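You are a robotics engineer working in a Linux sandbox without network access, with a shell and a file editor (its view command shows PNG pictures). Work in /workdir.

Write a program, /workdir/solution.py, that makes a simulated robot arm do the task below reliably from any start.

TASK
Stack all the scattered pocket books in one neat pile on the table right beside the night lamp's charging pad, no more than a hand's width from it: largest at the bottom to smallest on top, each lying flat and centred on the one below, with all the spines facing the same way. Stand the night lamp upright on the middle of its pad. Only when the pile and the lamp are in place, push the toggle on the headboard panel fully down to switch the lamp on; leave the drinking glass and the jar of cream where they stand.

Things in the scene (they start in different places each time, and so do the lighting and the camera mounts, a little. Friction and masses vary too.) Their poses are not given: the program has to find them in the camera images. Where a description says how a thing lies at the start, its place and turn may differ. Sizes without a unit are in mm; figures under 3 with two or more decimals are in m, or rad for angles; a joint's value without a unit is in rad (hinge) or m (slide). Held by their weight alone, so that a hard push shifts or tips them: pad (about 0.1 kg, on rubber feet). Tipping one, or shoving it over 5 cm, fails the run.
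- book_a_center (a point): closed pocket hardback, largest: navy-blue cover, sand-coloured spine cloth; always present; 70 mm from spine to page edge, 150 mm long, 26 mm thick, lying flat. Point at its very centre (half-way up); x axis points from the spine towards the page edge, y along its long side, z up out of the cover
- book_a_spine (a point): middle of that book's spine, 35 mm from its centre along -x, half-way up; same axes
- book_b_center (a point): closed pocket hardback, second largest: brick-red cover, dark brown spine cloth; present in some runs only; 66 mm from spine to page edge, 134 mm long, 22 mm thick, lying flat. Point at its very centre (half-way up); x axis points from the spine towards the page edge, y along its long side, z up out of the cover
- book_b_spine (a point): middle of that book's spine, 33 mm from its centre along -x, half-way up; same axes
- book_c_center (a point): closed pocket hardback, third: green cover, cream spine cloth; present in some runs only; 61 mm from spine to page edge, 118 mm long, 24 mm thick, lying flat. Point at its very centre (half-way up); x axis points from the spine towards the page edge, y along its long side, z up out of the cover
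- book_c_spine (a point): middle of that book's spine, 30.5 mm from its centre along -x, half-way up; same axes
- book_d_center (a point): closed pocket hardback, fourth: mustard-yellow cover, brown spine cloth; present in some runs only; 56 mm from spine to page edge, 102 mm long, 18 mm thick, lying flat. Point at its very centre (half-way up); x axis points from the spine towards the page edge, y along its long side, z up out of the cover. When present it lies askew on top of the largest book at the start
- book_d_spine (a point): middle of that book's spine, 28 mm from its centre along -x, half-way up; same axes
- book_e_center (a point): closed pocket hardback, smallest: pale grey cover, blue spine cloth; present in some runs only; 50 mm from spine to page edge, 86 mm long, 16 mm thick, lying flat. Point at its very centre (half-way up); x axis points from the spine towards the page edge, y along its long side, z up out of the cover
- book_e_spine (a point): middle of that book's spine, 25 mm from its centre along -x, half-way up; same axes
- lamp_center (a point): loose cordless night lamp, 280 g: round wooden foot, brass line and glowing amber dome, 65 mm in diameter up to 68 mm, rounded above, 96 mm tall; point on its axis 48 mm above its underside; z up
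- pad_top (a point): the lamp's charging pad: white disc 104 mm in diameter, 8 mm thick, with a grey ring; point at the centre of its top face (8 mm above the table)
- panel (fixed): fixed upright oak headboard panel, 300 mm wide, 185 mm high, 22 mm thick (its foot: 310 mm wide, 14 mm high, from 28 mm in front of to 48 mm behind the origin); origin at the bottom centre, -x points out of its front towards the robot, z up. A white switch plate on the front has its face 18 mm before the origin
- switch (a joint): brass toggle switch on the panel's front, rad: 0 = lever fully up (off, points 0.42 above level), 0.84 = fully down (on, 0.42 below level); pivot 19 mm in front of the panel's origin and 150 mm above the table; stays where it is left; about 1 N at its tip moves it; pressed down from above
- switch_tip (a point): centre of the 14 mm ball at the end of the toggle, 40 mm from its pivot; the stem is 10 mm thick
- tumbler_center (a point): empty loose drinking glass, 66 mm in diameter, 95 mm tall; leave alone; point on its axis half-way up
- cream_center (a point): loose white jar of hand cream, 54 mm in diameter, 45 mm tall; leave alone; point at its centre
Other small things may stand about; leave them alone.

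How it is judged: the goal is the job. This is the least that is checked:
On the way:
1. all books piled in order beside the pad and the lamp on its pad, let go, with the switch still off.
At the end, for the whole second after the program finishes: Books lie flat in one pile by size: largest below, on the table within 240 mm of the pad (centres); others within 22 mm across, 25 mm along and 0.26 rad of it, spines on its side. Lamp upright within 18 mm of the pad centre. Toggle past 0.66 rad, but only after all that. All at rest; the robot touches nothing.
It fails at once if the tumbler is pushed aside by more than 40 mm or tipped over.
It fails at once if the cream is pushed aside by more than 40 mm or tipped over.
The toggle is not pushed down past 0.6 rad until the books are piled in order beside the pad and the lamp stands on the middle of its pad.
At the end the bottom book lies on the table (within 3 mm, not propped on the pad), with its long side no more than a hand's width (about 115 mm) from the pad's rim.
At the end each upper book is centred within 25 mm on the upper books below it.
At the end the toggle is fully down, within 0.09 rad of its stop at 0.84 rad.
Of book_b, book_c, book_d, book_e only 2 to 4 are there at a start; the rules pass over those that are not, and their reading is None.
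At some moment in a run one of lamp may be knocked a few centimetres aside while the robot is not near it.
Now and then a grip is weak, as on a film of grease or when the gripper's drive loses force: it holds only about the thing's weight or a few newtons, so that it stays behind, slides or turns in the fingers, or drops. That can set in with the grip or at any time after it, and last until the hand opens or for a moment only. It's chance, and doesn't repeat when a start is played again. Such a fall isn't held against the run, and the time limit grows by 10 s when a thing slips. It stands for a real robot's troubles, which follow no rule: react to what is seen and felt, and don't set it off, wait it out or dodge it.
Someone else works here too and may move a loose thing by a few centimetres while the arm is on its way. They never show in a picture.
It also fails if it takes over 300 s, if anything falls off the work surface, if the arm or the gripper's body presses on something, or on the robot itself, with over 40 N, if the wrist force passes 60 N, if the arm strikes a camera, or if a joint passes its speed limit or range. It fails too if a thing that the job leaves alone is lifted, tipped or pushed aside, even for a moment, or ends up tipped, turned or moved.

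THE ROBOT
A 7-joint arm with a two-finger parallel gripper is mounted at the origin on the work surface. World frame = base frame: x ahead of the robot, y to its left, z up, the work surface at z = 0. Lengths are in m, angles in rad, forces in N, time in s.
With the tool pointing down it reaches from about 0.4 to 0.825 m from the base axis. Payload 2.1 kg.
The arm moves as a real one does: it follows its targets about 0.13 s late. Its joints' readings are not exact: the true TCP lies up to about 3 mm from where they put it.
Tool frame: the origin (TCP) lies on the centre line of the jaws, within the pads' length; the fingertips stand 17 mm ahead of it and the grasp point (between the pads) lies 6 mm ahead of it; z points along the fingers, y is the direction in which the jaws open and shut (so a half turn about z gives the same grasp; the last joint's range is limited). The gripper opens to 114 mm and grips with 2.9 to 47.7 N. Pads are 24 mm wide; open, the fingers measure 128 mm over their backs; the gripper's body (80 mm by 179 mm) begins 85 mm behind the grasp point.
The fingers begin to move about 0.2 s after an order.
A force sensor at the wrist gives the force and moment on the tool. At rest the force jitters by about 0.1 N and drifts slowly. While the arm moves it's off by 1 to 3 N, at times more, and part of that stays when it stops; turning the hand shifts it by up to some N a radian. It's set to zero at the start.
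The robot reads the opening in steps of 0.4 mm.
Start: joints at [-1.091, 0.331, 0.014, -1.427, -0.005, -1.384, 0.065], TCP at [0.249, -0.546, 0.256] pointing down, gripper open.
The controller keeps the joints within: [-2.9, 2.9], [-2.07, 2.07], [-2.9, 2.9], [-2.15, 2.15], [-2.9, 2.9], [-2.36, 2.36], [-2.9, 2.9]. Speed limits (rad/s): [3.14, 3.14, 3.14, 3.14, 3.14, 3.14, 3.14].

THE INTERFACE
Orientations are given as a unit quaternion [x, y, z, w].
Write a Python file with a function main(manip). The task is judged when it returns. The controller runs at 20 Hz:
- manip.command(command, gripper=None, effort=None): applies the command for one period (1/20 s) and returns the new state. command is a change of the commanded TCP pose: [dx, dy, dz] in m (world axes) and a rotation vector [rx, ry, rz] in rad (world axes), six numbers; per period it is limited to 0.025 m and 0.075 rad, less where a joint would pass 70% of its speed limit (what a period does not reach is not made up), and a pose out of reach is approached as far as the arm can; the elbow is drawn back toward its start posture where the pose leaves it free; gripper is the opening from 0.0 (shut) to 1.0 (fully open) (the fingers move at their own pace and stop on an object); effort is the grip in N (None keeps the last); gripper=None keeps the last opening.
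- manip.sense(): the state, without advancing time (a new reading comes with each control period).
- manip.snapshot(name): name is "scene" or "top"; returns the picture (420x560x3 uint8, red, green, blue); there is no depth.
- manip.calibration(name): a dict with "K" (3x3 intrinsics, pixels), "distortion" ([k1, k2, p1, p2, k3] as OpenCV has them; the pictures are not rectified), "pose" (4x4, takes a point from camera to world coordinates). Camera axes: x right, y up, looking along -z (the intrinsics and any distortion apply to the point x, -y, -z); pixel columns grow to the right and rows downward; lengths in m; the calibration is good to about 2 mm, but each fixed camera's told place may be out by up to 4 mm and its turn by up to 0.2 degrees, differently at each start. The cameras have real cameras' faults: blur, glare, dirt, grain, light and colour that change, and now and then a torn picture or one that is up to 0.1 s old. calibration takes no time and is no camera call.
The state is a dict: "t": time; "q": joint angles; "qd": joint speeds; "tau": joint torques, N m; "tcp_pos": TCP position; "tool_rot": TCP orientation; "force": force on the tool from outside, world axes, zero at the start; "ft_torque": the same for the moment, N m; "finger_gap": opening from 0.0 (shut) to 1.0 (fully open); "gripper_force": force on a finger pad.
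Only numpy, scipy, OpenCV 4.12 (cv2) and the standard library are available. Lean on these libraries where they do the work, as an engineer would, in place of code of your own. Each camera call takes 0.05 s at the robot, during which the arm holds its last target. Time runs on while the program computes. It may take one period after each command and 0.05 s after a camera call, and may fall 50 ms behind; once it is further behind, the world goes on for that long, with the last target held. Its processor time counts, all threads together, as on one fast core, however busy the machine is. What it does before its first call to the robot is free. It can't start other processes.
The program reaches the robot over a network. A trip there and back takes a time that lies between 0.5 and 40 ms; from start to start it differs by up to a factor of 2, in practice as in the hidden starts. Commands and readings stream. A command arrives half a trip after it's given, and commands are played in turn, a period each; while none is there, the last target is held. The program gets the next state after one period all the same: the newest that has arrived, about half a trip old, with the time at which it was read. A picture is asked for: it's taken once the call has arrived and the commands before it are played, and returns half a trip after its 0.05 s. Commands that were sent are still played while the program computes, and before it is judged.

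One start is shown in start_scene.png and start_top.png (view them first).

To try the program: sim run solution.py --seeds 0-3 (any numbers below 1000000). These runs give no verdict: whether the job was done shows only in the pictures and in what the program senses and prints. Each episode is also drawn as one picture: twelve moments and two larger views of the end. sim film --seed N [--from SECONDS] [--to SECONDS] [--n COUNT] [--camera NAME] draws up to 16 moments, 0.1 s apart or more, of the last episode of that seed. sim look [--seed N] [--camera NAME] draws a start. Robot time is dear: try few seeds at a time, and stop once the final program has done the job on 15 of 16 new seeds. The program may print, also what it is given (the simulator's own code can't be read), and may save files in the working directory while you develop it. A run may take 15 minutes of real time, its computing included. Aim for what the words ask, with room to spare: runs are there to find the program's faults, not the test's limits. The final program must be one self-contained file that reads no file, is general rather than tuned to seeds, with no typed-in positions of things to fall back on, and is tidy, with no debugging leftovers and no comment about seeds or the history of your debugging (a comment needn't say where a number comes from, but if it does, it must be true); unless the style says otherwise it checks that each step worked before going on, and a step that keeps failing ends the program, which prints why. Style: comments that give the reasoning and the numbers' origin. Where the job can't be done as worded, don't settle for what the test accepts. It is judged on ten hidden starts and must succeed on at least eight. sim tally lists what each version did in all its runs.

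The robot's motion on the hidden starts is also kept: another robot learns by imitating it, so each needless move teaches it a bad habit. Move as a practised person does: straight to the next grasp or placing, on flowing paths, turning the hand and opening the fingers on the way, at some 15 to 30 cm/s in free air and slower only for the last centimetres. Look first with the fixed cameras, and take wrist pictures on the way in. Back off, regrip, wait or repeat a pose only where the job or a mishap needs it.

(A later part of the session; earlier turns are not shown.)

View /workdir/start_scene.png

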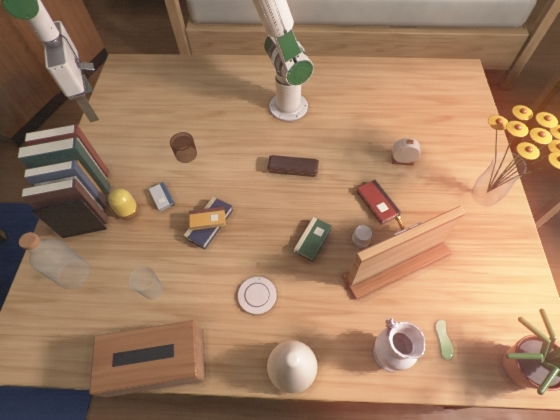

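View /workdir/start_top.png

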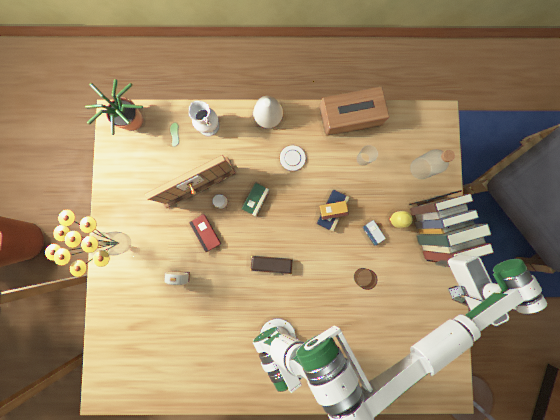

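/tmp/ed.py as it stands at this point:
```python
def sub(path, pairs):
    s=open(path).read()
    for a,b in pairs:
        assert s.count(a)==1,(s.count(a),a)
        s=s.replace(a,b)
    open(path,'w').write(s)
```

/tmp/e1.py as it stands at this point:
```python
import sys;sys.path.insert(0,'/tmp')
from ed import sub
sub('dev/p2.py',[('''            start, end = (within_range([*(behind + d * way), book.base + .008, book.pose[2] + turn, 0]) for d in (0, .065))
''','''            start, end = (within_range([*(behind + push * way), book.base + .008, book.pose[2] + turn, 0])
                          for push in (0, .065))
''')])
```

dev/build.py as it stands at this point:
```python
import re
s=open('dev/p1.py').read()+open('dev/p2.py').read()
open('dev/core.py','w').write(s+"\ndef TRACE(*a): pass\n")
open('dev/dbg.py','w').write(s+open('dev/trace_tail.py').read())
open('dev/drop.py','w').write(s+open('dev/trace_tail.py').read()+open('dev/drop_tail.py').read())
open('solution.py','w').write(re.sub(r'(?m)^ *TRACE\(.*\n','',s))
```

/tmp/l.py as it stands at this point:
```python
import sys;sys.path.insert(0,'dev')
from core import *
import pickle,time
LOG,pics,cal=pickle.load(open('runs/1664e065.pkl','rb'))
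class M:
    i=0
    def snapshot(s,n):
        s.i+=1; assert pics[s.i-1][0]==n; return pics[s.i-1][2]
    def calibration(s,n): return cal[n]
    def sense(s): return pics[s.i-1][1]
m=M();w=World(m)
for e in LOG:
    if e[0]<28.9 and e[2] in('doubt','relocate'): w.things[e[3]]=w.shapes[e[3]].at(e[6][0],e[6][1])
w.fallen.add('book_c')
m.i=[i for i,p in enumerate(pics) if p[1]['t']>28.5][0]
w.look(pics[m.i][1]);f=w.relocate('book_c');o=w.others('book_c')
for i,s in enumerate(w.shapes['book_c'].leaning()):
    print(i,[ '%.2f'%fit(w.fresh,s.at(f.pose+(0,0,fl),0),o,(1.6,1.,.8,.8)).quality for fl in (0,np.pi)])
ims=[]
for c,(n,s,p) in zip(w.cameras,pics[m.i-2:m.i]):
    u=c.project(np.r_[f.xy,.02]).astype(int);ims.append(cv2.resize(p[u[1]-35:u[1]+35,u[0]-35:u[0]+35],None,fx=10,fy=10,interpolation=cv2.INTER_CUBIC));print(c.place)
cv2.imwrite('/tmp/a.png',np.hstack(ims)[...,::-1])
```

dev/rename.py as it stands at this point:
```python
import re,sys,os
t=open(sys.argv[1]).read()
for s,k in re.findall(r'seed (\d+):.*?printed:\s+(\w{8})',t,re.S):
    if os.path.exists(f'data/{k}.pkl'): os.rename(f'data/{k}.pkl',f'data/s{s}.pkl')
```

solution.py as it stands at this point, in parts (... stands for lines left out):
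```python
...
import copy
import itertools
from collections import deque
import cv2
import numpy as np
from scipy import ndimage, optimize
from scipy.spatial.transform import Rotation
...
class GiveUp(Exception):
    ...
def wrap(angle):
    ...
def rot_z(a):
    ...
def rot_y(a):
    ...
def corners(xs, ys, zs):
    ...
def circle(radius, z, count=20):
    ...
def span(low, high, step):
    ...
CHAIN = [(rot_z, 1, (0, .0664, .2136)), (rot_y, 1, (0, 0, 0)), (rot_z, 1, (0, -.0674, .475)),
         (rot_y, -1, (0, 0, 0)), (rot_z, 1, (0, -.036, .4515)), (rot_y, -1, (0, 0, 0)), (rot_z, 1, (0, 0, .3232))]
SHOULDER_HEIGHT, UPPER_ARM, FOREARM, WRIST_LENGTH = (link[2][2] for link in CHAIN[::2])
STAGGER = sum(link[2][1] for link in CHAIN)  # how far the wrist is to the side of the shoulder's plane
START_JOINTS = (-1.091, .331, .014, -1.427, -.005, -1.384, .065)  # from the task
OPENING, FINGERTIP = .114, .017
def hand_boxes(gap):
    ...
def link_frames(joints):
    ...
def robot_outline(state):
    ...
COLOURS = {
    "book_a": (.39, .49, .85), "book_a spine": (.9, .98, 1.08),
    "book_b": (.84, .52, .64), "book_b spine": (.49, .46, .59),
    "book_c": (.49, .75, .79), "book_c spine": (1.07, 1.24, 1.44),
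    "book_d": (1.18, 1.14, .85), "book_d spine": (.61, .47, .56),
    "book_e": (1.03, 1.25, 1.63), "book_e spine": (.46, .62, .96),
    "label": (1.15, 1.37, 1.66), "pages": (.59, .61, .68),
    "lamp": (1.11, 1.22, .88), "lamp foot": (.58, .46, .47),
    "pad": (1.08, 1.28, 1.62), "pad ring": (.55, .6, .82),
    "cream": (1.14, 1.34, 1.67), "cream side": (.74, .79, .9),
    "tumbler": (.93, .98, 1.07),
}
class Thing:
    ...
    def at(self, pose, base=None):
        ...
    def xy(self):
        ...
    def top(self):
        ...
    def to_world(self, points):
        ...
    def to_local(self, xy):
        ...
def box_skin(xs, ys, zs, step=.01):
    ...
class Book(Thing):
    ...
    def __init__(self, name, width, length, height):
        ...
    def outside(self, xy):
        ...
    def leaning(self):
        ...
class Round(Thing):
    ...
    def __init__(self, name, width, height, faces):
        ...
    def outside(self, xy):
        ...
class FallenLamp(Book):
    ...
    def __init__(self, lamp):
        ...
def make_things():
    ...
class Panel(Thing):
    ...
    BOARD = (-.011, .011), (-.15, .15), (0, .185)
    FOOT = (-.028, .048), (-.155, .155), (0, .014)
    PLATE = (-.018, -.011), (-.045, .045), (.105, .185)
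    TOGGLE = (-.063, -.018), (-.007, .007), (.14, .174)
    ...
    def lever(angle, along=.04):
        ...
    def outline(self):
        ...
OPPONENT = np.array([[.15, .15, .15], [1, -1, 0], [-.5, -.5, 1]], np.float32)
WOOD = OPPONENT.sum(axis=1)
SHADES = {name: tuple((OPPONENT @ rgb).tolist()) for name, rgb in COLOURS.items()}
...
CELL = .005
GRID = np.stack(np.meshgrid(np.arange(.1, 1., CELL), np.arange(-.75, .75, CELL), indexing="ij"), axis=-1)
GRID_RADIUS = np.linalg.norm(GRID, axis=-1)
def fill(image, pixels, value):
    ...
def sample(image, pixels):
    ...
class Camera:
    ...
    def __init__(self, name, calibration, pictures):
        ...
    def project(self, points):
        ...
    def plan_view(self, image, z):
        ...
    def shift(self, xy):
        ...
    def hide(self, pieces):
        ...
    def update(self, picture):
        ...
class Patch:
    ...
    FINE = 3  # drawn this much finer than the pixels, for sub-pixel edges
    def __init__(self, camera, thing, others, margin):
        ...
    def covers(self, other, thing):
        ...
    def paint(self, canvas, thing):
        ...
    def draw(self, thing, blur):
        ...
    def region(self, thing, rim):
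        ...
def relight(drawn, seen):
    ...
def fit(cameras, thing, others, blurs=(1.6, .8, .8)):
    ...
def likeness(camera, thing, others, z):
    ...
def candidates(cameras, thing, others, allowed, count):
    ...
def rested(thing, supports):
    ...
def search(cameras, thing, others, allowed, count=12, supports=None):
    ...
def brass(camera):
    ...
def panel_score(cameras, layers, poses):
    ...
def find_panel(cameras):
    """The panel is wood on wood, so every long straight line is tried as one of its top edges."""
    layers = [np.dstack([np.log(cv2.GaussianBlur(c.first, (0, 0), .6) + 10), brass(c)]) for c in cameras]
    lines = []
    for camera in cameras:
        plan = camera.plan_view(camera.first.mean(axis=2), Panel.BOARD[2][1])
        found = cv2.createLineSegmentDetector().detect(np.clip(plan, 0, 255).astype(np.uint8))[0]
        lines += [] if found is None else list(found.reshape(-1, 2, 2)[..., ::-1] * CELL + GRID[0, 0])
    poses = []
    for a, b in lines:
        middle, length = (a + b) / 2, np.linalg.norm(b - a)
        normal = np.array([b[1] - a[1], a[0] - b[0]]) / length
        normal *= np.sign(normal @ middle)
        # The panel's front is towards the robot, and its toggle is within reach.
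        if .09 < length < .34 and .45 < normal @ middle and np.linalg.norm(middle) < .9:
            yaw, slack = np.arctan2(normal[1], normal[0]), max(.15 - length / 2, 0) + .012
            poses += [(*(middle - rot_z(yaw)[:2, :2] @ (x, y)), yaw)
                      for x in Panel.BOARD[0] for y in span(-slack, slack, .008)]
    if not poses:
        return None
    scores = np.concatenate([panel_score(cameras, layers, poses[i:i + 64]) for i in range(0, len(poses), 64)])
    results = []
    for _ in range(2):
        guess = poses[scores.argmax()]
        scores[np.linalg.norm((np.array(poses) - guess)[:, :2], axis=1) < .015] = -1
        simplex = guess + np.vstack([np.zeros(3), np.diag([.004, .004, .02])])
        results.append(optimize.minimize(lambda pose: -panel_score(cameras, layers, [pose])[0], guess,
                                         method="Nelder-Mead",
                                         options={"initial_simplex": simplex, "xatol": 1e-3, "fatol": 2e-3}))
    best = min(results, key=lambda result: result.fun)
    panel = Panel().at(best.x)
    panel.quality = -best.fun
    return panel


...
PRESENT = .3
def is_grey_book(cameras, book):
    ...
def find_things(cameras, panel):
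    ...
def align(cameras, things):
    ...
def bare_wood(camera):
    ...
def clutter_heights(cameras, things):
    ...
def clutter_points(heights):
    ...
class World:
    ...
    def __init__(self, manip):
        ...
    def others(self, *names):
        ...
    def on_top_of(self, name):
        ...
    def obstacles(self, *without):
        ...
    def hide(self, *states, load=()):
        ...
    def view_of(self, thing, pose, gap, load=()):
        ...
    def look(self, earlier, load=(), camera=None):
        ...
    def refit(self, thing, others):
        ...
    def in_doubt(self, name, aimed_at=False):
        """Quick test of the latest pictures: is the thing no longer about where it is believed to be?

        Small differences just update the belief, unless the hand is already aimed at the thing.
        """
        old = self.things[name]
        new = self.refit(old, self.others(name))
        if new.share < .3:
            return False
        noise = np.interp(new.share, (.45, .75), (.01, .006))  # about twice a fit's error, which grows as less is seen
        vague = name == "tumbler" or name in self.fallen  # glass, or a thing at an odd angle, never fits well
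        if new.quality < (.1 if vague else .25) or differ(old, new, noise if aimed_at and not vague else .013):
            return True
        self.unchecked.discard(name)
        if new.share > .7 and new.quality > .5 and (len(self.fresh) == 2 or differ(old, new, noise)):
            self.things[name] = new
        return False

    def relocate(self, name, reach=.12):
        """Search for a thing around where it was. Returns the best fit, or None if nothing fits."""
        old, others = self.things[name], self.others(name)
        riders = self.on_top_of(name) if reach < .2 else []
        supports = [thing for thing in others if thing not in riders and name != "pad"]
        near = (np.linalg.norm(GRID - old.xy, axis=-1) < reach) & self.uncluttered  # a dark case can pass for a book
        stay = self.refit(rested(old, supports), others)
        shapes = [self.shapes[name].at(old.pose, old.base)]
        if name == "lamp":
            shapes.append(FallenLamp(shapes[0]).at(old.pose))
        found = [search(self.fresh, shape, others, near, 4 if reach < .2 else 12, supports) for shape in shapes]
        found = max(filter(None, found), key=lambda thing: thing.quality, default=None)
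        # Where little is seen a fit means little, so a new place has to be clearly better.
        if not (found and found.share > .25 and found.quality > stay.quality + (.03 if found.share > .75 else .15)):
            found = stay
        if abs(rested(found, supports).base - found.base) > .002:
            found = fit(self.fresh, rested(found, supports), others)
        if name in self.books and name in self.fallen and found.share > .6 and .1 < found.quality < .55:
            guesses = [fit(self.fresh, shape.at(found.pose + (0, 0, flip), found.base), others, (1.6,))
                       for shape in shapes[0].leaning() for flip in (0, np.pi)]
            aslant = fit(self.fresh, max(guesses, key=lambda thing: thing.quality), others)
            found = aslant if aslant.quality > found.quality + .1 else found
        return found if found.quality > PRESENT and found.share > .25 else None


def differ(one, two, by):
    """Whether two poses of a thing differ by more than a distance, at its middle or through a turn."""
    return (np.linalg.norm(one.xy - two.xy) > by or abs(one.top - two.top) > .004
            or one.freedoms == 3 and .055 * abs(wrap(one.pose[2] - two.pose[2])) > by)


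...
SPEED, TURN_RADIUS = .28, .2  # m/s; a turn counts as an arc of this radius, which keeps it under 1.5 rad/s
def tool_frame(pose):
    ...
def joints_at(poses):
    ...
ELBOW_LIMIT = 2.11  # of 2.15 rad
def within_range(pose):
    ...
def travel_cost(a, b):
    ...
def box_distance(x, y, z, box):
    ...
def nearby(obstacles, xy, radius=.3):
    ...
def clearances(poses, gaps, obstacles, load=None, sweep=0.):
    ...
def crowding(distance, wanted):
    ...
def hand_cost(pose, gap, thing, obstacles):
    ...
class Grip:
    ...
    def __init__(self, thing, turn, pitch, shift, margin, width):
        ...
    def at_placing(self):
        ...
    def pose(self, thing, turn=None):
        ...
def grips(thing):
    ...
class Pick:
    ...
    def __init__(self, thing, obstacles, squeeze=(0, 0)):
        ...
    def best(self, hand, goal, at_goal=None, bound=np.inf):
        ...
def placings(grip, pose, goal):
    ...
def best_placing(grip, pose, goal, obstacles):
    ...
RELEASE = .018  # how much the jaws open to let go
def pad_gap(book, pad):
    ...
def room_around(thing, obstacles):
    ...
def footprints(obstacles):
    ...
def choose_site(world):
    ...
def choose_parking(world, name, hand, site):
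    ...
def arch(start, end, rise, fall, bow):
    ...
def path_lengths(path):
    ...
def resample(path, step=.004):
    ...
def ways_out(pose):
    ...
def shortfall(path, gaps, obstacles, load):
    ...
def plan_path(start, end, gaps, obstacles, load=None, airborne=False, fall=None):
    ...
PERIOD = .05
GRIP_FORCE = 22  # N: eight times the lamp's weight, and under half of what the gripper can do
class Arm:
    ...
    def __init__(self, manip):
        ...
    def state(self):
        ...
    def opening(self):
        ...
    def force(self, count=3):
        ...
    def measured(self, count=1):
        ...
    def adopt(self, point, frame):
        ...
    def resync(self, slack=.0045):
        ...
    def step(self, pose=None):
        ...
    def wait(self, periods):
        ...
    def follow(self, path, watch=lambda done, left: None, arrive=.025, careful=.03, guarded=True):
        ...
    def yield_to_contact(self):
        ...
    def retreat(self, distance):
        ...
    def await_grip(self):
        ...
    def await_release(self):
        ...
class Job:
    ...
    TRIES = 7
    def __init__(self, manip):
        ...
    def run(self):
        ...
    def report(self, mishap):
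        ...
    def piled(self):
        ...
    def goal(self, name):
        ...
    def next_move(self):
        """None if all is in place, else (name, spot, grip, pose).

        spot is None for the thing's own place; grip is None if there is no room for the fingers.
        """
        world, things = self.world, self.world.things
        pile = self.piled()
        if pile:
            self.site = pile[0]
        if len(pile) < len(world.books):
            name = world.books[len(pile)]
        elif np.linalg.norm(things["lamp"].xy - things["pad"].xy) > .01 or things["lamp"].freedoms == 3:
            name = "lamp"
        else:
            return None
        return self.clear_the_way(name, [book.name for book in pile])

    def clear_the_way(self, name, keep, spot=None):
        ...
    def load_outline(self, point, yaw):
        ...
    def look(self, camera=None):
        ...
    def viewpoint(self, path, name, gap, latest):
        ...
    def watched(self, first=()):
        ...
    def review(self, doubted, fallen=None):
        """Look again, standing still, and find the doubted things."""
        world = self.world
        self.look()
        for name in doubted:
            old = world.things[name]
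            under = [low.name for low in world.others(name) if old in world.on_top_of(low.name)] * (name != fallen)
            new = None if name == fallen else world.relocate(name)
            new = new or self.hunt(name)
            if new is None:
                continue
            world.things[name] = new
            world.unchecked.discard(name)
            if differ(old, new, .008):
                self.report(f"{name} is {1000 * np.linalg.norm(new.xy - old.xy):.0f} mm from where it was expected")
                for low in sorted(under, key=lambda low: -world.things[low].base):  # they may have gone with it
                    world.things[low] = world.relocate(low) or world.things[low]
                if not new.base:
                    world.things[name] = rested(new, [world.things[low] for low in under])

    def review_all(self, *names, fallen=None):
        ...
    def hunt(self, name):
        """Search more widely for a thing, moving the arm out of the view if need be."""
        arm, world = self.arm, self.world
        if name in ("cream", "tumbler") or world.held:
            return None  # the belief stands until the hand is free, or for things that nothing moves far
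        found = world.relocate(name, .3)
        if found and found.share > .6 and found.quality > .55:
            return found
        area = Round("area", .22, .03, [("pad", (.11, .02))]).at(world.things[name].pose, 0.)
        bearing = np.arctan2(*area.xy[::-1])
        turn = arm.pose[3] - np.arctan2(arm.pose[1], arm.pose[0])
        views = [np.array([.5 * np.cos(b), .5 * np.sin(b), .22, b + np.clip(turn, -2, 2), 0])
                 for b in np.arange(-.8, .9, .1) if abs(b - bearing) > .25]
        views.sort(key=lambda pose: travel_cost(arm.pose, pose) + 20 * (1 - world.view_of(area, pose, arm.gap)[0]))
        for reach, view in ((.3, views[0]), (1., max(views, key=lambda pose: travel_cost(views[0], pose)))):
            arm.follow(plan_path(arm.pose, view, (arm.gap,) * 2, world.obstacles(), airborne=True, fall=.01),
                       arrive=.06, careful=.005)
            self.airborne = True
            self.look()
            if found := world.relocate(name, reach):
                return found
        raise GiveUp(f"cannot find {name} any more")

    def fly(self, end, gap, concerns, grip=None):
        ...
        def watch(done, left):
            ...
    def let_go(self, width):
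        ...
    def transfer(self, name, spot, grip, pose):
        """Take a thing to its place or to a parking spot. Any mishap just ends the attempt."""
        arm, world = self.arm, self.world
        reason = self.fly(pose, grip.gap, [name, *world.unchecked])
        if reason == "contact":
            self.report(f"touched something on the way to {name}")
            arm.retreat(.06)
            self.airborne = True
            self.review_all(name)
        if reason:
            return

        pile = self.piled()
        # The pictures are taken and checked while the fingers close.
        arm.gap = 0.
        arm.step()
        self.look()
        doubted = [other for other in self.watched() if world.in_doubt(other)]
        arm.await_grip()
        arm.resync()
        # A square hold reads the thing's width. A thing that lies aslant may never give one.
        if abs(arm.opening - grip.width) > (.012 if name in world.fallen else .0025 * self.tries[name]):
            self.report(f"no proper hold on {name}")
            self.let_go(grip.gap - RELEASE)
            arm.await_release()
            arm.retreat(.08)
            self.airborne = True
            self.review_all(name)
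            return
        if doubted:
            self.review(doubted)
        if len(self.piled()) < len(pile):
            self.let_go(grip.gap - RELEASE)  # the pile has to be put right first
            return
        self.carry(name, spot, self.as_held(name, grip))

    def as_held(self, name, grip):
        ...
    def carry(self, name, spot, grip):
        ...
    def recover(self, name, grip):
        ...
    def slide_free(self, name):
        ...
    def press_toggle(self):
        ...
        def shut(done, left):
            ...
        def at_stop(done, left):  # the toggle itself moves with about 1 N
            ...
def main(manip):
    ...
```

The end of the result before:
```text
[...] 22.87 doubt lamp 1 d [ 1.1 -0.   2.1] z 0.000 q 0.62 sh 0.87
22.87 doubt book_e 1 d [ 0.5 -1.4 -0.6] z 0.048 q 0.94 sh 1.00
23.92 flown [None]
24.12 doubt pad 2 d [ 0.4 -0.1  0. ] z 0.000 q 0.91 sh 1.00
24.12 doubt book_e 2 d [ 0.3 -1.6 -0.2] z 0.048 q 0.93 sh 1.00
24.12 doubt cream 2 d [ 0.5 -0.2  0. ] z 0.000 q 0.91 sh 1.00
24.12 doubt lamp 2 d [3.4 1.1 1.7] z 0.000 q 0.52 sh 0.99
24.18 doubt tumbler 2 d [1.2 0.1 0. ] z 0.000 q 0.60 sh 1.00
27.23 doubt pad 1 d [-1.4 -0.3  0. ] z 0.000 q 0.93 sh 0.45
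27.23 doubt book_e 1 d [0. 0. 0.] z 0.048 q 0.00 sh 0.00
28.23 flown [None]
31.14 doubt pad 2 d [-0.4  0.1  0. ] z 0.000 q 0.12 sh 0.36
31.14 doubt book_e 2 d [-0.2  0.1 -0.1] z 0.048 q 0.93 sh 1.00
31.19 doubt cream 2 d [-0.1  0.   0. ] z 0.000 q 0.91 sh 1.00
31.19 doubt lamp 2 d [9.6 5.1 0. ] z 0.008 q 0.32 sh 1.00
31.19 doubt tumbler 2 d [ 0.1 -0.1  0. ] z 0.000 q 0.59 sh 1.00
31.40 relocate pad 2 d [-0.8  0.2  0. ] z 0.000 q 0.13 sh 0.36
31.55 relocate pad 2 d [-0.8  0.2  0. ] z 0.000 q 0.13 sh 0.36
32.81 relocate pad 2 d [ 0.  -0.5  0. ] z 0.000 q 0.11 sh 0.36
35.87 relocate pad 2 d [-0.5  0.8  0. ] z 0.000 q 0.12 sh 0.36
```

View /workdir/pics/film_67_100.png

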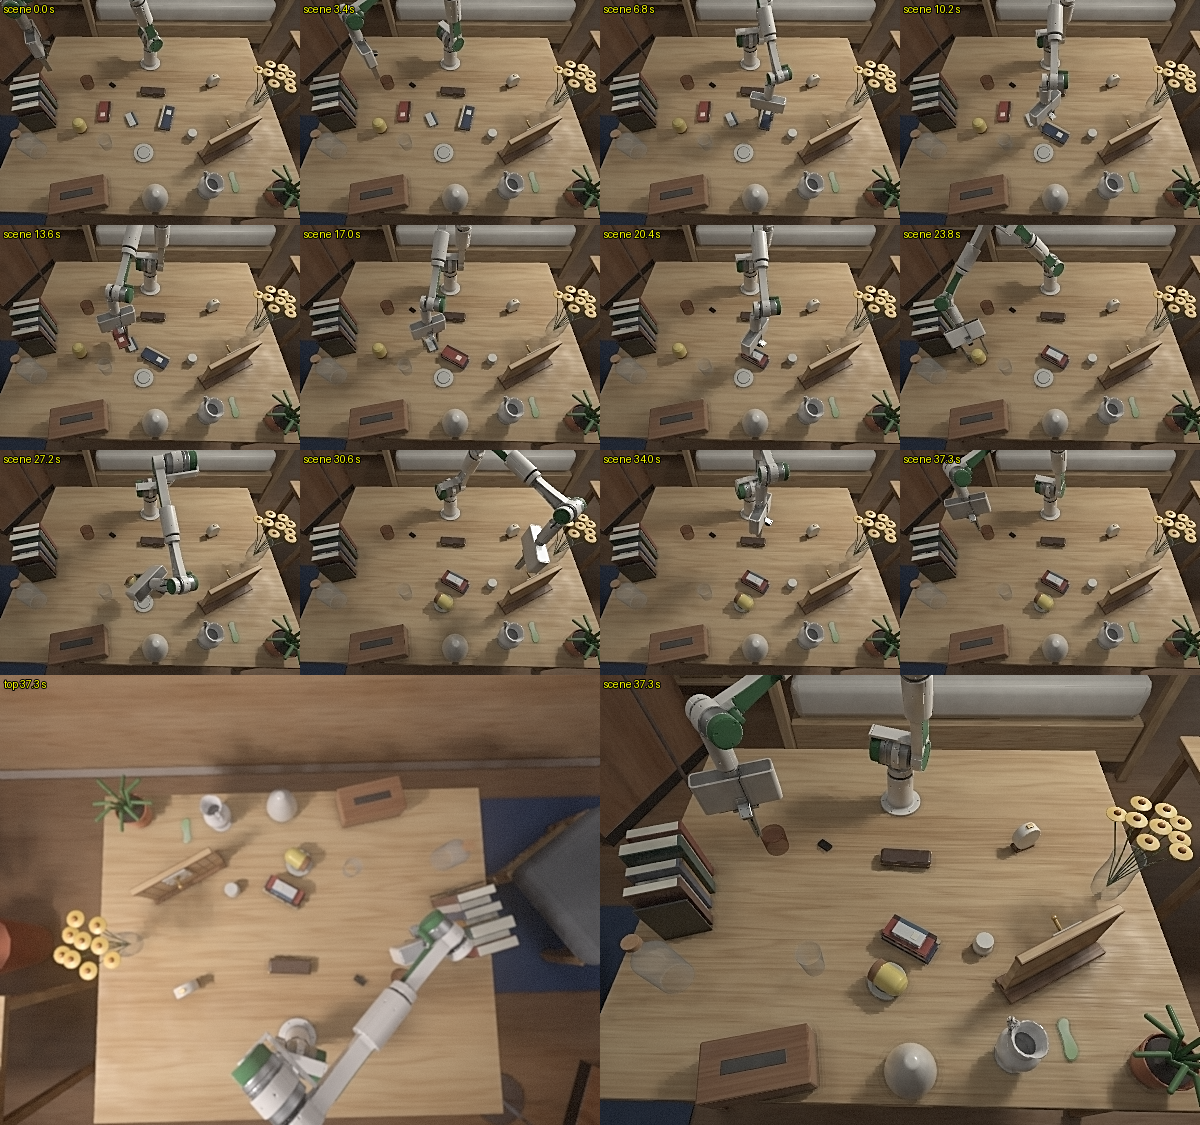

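```bash
cd /workdir; export OMP_NUM_THREADS=1; cat > dev/rep.py <<'EOF'
import sys;sys.path.insert(0,'dev')
from core import *
import pickle,time
def replay(key,t):
    """World as believed at time t, with the next pair of pictures loaded."""
    LOG,pics,cal=pickle.load(open(f'runs/{key}.pkl','rb'))
    class M:
        i=0
        def snapshot(s,n):
            s.i+=1; assert pics[s.i-1][0]==n; return pics[s.i-1][2]
        def calibration(s,n): return cal[n]
        def sense(s): return pics[s.i-1][1]
    m=M();w=World(m)
    for e in LOG:
        if e[0]<t+1 and e[2] in('doubt','relocate'): w.things[e[3]]=w.shapes[e[3]].at(e[5][0],e[5][1])
    m.i=[i for i,p in enumerate(pics) if p[1]['t']>t and p[0]=='scene' and pics[i+1][0]=='top'][0]
    w.look(pics[m.i][1]);w.pics=pics[m.i-2:m.i]
    return w
def zoom(w,xy):
    return np.hstack([cv2.resize(p[u[1]-35:u[1]+35,u[0]-35:u[0]+35],None,fx=6,fy=6,interpolation=cv2.INTER_CUBIC) for c,(n,s,p) in zip(w.cameras,w.pics) for u in [c.project(np.r_[xy,.04]).astype(int)]])
EOF
cat > /tmp/l.py <<'EOF'
import sys;sys.path.insert(0,'dev')
from rep import *
ims=[]
for key,t in(('176dcb28',0),('176dcb28',21.6),('176dcb28',23.9),('176dcb28',30.8),('176dcb28',32.5)):
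    w=replay(key,t);old=w.things['lamp'];o=w.others('lamp');near=np.linalg.norm(GRID-old.xy,axis=-1)<.12
    for s in (w.shapes['lamp'],FallenLamp(w.shapes['lamp'])):
        f=search(w.fresh,s.at(old.pose,old.base),o,near,4,o)
        print(t,type(s).__name__,f and (f.pose.round(3),f.base,round(f.quality,2),round(f.share,2),[round(fit([c],f,o,()).quality,2) for c in w.cameras]))
    ims.append(zoom(w,old.xy))
cv2.imwrite('/tmp/a.png',np.vstack([np.hstack(ims[:2]),np.hstack(ims[2:4])])[...,::-1])
EOF
python3 /tmp/l.py
```

View /tmp/a.png

```text
0 Round (array([ 0.522, -0.379,  0.   ]), 0.0, np.float64(0.67), np.float64(1.0), [np.float64(0.58), np.float64(0.77)])
0 FallenLamp (array([ 0.515, -0.384,  2.188]), 0.0, np.float64(0.43), np.float64(1.0), [np.float64(0.55), np.float64(0.31)])
21.6 Round (array([ 0.556, -0.377,  0.   ]), 0.0, np.float64(0.63), np.float64(0.97), [np.float64(0.63), np.float64(0.0)])
21.6 FallenLamp (array([ 0.547, -0.383,  2.29 ]), 0.0, np.float64(0.62), np.float64(0.96), [np.float64(0.62), np.float64(0.0)])
23.9 Round (array([ 0.558, -0.376,  0.   ]), 0.0, np.float64(0.63), np.float64(0.99), [np.float64(0.57), np.float64(0.73)])
23.9 FallenLamp (array([ 0.55 , -0.382,  2.226]), 0.0, np.float64(0.53), np.float64(0.99), [np.float64(0.56), np.float64(0.48)])
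30.8 Round (array([ 0.675, -0.008,  0.   ]), 0.0, np.float64(0.37), np.float64(1.0), [np.float64(0.35), np.float64(0.53)])
30.8 FallenLamp (array([ 0.668, -0.016,  5.72 ]), 0.008, np.float64(0.75), np.float64(1.0), [np.float64(0.73), np.float64(0.76)])
32.5 Round (array([ 0.675, -0.01 ,  0.   ]), 0.008, np.float64(0.42), np.float64(1.0), [np.float64(0.44), np.float64(0.4)])
32.5 FallenLamp (array([ 0.669, -0.016,  5.705]), 0.008, np.float64(0.84), np.float64(1.0), [np.float64(0.86), np.float64(0.82)])
```

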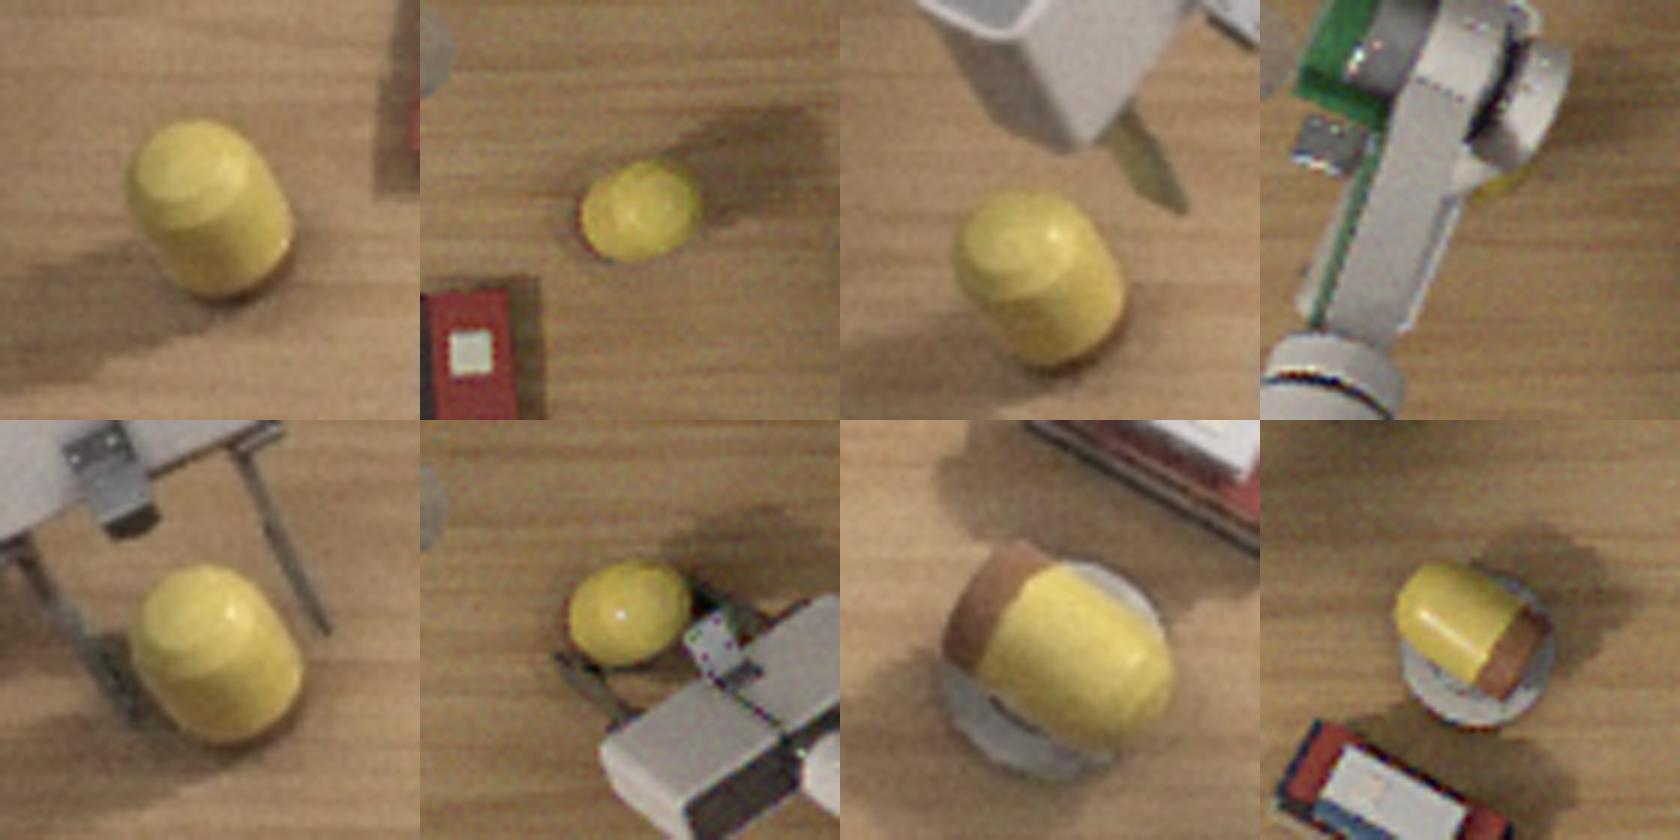

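```bash
cd /workdir; export OMP_NUM_THREADS=1; cat > /tmp/l.py <<'EOF'
import sys;sys.path.insert(0,'dev')
from rep import *
import core
W=[]
for s in range(0,48,3):
    d=pickle.load(open(f'data/s{s}.pkl','rb'))
    class M:
        i=0
        def snapshot(s,n): s.i+=1;return d[n][s.i%3]
        def calibration(s,n): return d[n+'_cal']
        def sense(s): return d['s']
    w=World(M());W.append((w,w.things['lamp'].pose,0.,False))
w=replay('176dcb28',32.5);W+=[(w,(.669,-.016,5.705),.008,True)]*3
def shape(p):
    return Round("lamp", .065, .096, [("lamp foot", (p[0], 0), (p[0], p[1])),("lamp", (p[2], p[1]), (.0325,.045),(p[3], .068), (p[4], .085), (p[5], .096))])
x0=np.array([.0325,.018,.0325,.0325,.026,.012,*COLOURS['lamp'],*COLOURS['lamp foot']]);sc=np.array([.003]*6+[.06]*6)
def f(u,show=False):
    p=x0+u*sc;SHADES['lamp']=tuple((OPPONENT@p[6:9]).tolist());SHADES['lamp foot']=tuple((OPPONENT@p[9:]).tolist())
    s=shape(p);r=[fit(w.cameras,(FallenLamp(s) if fl else s).at(pose,b),w.others('lamp'),(.8,)) for w,pose,b,fl in W]
    if show: print(p.round(4),np.round([t.quality for t in r],2),np.round([np.linalg.norm(t.xy-w[1][:2])*1e3 for t,w in zip(r,W)],1))
    return -np.mean([t.quality for t in r])+.001*(u**2).sum()
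f(np.zeros(12),True)
r=optimize.minimize(f,np.zeros(12),method='Nelder-Mead',options=dict(initial_simplex=np.vstack([np.zeros(12),np.eye(12)]),maxfev=500));f(r.x,True)
cv2.imwrite('/tmp/a.png',np.vstack([np.hstack([cv2.resize(c.first[u[1]-30:u[1]+30,u[0]-30:u[0]+30],None,fx=5,fy=5,interpolation=cv2.INTER_CUBIC) for w,pose,*_ in W[:6] for c in [w.cameras[k]] for u in [c.project(np.r_[pose[:2],.04]).astype(int)]]) for k in (0,1)])[...,::-1])
EOF
python3 /tmp/l.py; for k in 16c68bf4 165d2668 1715a79a; do python3 dev/an.py $k 0 60 | grep -E "doubt (pad|lamp)|toggle" | tail -7; done
```

View /tmp/a.png

```text
[0.0325 0.018  0.0325 0.0325 0.026  0.012  1.11   1.22   0.88   0.58
 0.46   0.47  ] [0.64 0.66 0.64 0.59 0.65 0.72 0.54 0.69 0.68 0.42 0.7  0.68 0.7  0.71
 0.62 0.63 0.84 0.84 0.84] [0.1 0.  0.  0.1 0.1 0.1 0.1 0.  0.1 0.2 0.1 0.1 0.2 0.1 0.1 0.1 0.4 0.4
 0.4]
[0.0301 0.0191 0.0295 0.0305 0.0272 0.0101 1.1618 1.2704 0.9949 0.5815
 0.4751 0.4811] [0.72 0.72 0.67 0.68 0.73 0.76 0.6  0.75 0.72 0.49 0.76 0.74 0.75 0.76
 0.7  0.66 0.83 0.83 0.83] [1.4 1.6 1.6 2.  1.8 1.7 1.8 1.6 1.7 2.3 1.5 1.6 1.4 1.7 1.9 1.5 0.9 0.9
 0.9]
23.48 doubt lamp 2 d [ 2.5 -1.5  0. ] z 0.000 q 0.86 sh 0.16
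25.91 doubt pad 1 d [-2.1  0.1  0. ] z 0.000 q 0.94 sh 0.75
29.26 doubt pad 2 d [0.  0.3 0. ] z 0.000 q 0.83 sh 0.36
29.26 doubt lamp 2 d [ 0.3 -2.2  0. ] z 0.008 q 0.80 sh 1.00
30.16 toggle [np.True_, np.float64(0.0005590663504314031)]
30.82 doubt pad 2 d [-0.1  0.2  0. ] z 0.000 q 0.83 sh 0.36
30.82 doubt lamp 2 d [ 0.  -0.1  0. ] z 0.008 q 0.80 sh 1.00
41.07 doubt lamp 2 d [0. 0. 0.] z 0.000 q 0.82 sh 0.19
43.51 doubt pad 1 d [-2.6  0.3  0. ] z 0.000 q 0.94 sh 0.77
46.77 doubt pad 2 d [-1.3 -0.6  0. ] z 0.000 q 0.87 sh 0.35
46.77 doubt lamp 2 d [ 0.7 -0.6  0. ] z 0.008 q 0.89 sh 1.00
47.83 toggle [np.True_, np.float64(-0.0014055435941927596)]
48.50 doubt pad 2 d [-0.8 -0.6  0. ] z 0.000 q 0.88 sh 0.34
48.50 doubt lamp 2 d [0.1 0.  0. ] z 0.008 q 0.90 sh 1.00
27.55 doubt lamp 2 d [ 1.4 -1.3  0. ] z 0.000 q 0.82 sh 0.19
30.09 doubt pad 1 d [-2.  -0.1  0. ] z 0.000 q 0.94 sh 0.62
33.59 doubt pad 2 d [-0.4  2.3  0. ] z 0.000 q 0.67 sh 0.36
33.59 doubt lamp 2 d [ 0.1 -5.4  0. ] z 0.008 q 0.74 sh 1.00
34.69 toggle [np.True_, np.float64(-0.002389391509103278)]
35.35 doubt pad 2 d [-0.3  1.7  0. ] z 0.000 q 0.75 sh 0.36
35.40 doubt lamp 2 d [-0.1 -0.3  0. ] z 0.008 q 0.74 sh 1.00
[ WARN:0@130.892] global loadsave.cpp:1063 imwrite_ Unsupported depth image for selected encoder is fallbacked to CV_8U.
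```

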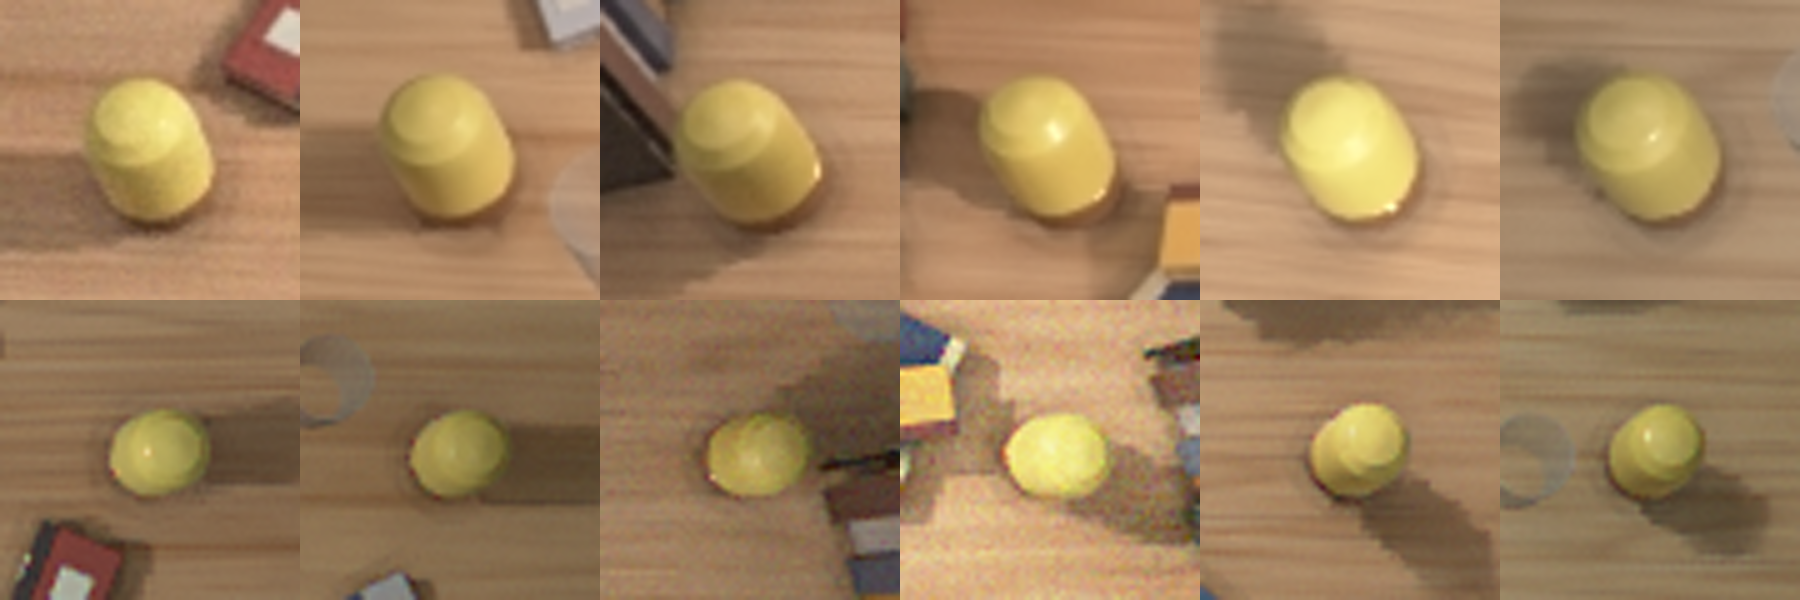

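```bash
cd /workdir; export OMP_NUM_THREADS=1; cat > /tmp/e1.py <<'EOF'
import sys;sys.path.insert(0,'/tmp')
from ed import sub
sub('dev/p2.py',[('''            return True
        self.unchecked.discard(name)
''','''            return True
        if name == "lamp" and len(self.fresh) == 2 and (new.quality < .55 or isinstance(old, FallenLamp)):
            found = self.relocate(name)  # is it standing or lying?
            if found and type(found) is not type(old):
                return True
        self.unchecked.discard(name)
'''),
('''        found = max(filter(None, found), key=lambda thing: thing.quality, default=None)
        # Where little is seen a fit means little, so a new place has to be clearly better.
        if not (found and found.share > .25 and found.quality > stay.quality + (.03 if found.share > .75 else .15)):
''','''        found = max(filter(None, found), key=merit, default=None)
        # Where little is seen a fit means little, so a new place has to be clearly better.
        if not (found and found.share > .25 and merit(found) > merit(stay) + (.03 if found.share > .75 else .15)):
'''),
('''def differ(one, two, by):''','''def merit(thing):
    """A fit's quality, less a handicap for a lying lamp: to one camera a standing one looks much the same."""
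    return thing.quality - .12 * isinstance(thing, FallenLamp)


def differ(one, two, by):'''),
('''        for name in doubted:
            old = world.things[name]
''','''        for name in sorted(doubted, key=lambda name: -world.things[name].top):  # the upper may hide the lower
            old = world.things[name]
'''),
('''        if name in ("cream", "tumbler") or world.held:
            return None  # the belief stands until the hand is free, or for things that nothing moves far
''','''        if name in ("cream", "tumbler") or world.held or name == "pad" and world.on_top_of(name):
            return None  # the belief stands until the hand is free, or for things that nothing moves far
'''),
('''        if len(self.piled()) < len(pile):
            self.let_go(grip.gap - RELEASE)  # the pile has to be put right first
''','''        if len(self.piled()) < len(pile) or type(world.things[name]) is not shape:
            self.let_go(grip.gap - RELEASE)  # the pile has to be put right first, or the lamp held otherwise
'''),
('''        pile = self.piled()
        # The pictures''','''        pile, shape = self.piled(), type(world.things[name])
        # The pictures'''),
('''            if differ(old, new, .008):
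                self.report''','''            if type(new) is not type(old):
                self.report("the lamp is " + ("lying on its side" if isinstance(new, FallenLamp) else "standing"))
            elif differ(old, new, .008):
                self.report'''),
])
EOF
python3 /tmp/e1.py; python3 dev/build.py; cat > /tmp/l.py <<'EOF'
import sys;sys.path.insert(0,'dev')
from rep import *
for key,t,fl in(('176dcb28',21.6,0),('176dcb28',23.9,1),('176dcb28',30.8,0),('16fb7b8f',57,0)):
    w=replay(key,t)
    if fl: w.things['lamp']=FallenLamp(w.shapes['lamp']).at(w.things['lamp'].pose)
    print(t,w.in_doubt('lamp'),(f:=w.relocate('lamp')),f and f.quality)
EOF
python3 /tmp/l.py; python3 dev/an.py 16fb7b8f 50 80 | grep -E "lamp"; python3 dev/an.py 165d2668 0 60 >/dev/null
```

View /tmp/p.png

View /workdir/pics/film_67_102.png

```text
21.6 True <core.Round object at 0x7f9241cade90> 0.6308937123731934
23.9 True <core.Round object at 0x7f9241cad9c0> 0.6289628957149624
30.8 True <core.FallenLamp object at 0x7f92417ca530> 0.7452133148132339
57 True <core.FallenLamp object at 0x7f92417ca8f0> 0.4997956936007646
51.62 doubt lamp 1 d [-1.5  1.1  0. ] z 0.000 q 0.71 sh 0.86
53.12 doubt lamp 2 d [-1.4  1.5  0. ] z 0.000 q 0.89 sh 0.22
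56.84 relocate lamp 2 d [107.1  21.5 284.3] z 0.000 q 0.55 sh 1.00
58.42 relocate lamp 2 d [112.3  22.6 302.4] z 0.000 q 0.47 sh 1.00
58.42 plan lamp inf None None
58.48 plan lamp 10.7 {'pitch': 0.0, 'shift': 0.0, 'gap': 0.091} (np.float64(9.350383669137955), 'clutter')
60.31 doubt lamp 1 d [0. 0. 0.] z 0.000 q 0.42 sh 0.70
61.82 doubt lamp 2 d [ -0.7 -12.   19.5] z 0.000 q 0.50 sh 0.18
63.42 plan lamp 13.6 {'pitch': 0.6, 'shift': 0.0, 'gap': 0.091} (np.float64(0.10570488212888654), 'book_e')
66.14 doubt lamp 1 d [ 8.9  7.  -9.7] z 0.000 q 0.35 sh 0.74
66.47 relocate lamp 2 d [22.4 23.  -8.1] z 0.000 q 0.74 sh 0.62
66.47 plan lamp 34.0 {'pitch': 0.6, 'shift': 0.0, 'gap': 0.091} (np.float64(11.741074833308607), 'clutter')
66.74 doubt lamp 1 d [ 1.   1.2 -2.9] z 0.000 q 0.76 sh 0.64
68.05 doubt lamp 2 d [0. 0. 0.] z 0.000 q 0.74 sh 0.67
76.24 doubt lamp 2 d [-4.1  6.6  0. ] z 0.008 q 0.65 sh 1.00
76.95 doubt lamp 2 d [-0.1 -0.1  0. ] z 0.008 q 0.66 sh 1.00
78.46 doubt lamp 2 d [-0. -0.  0.] z 0.008 q 0.66 sh 1.00
```

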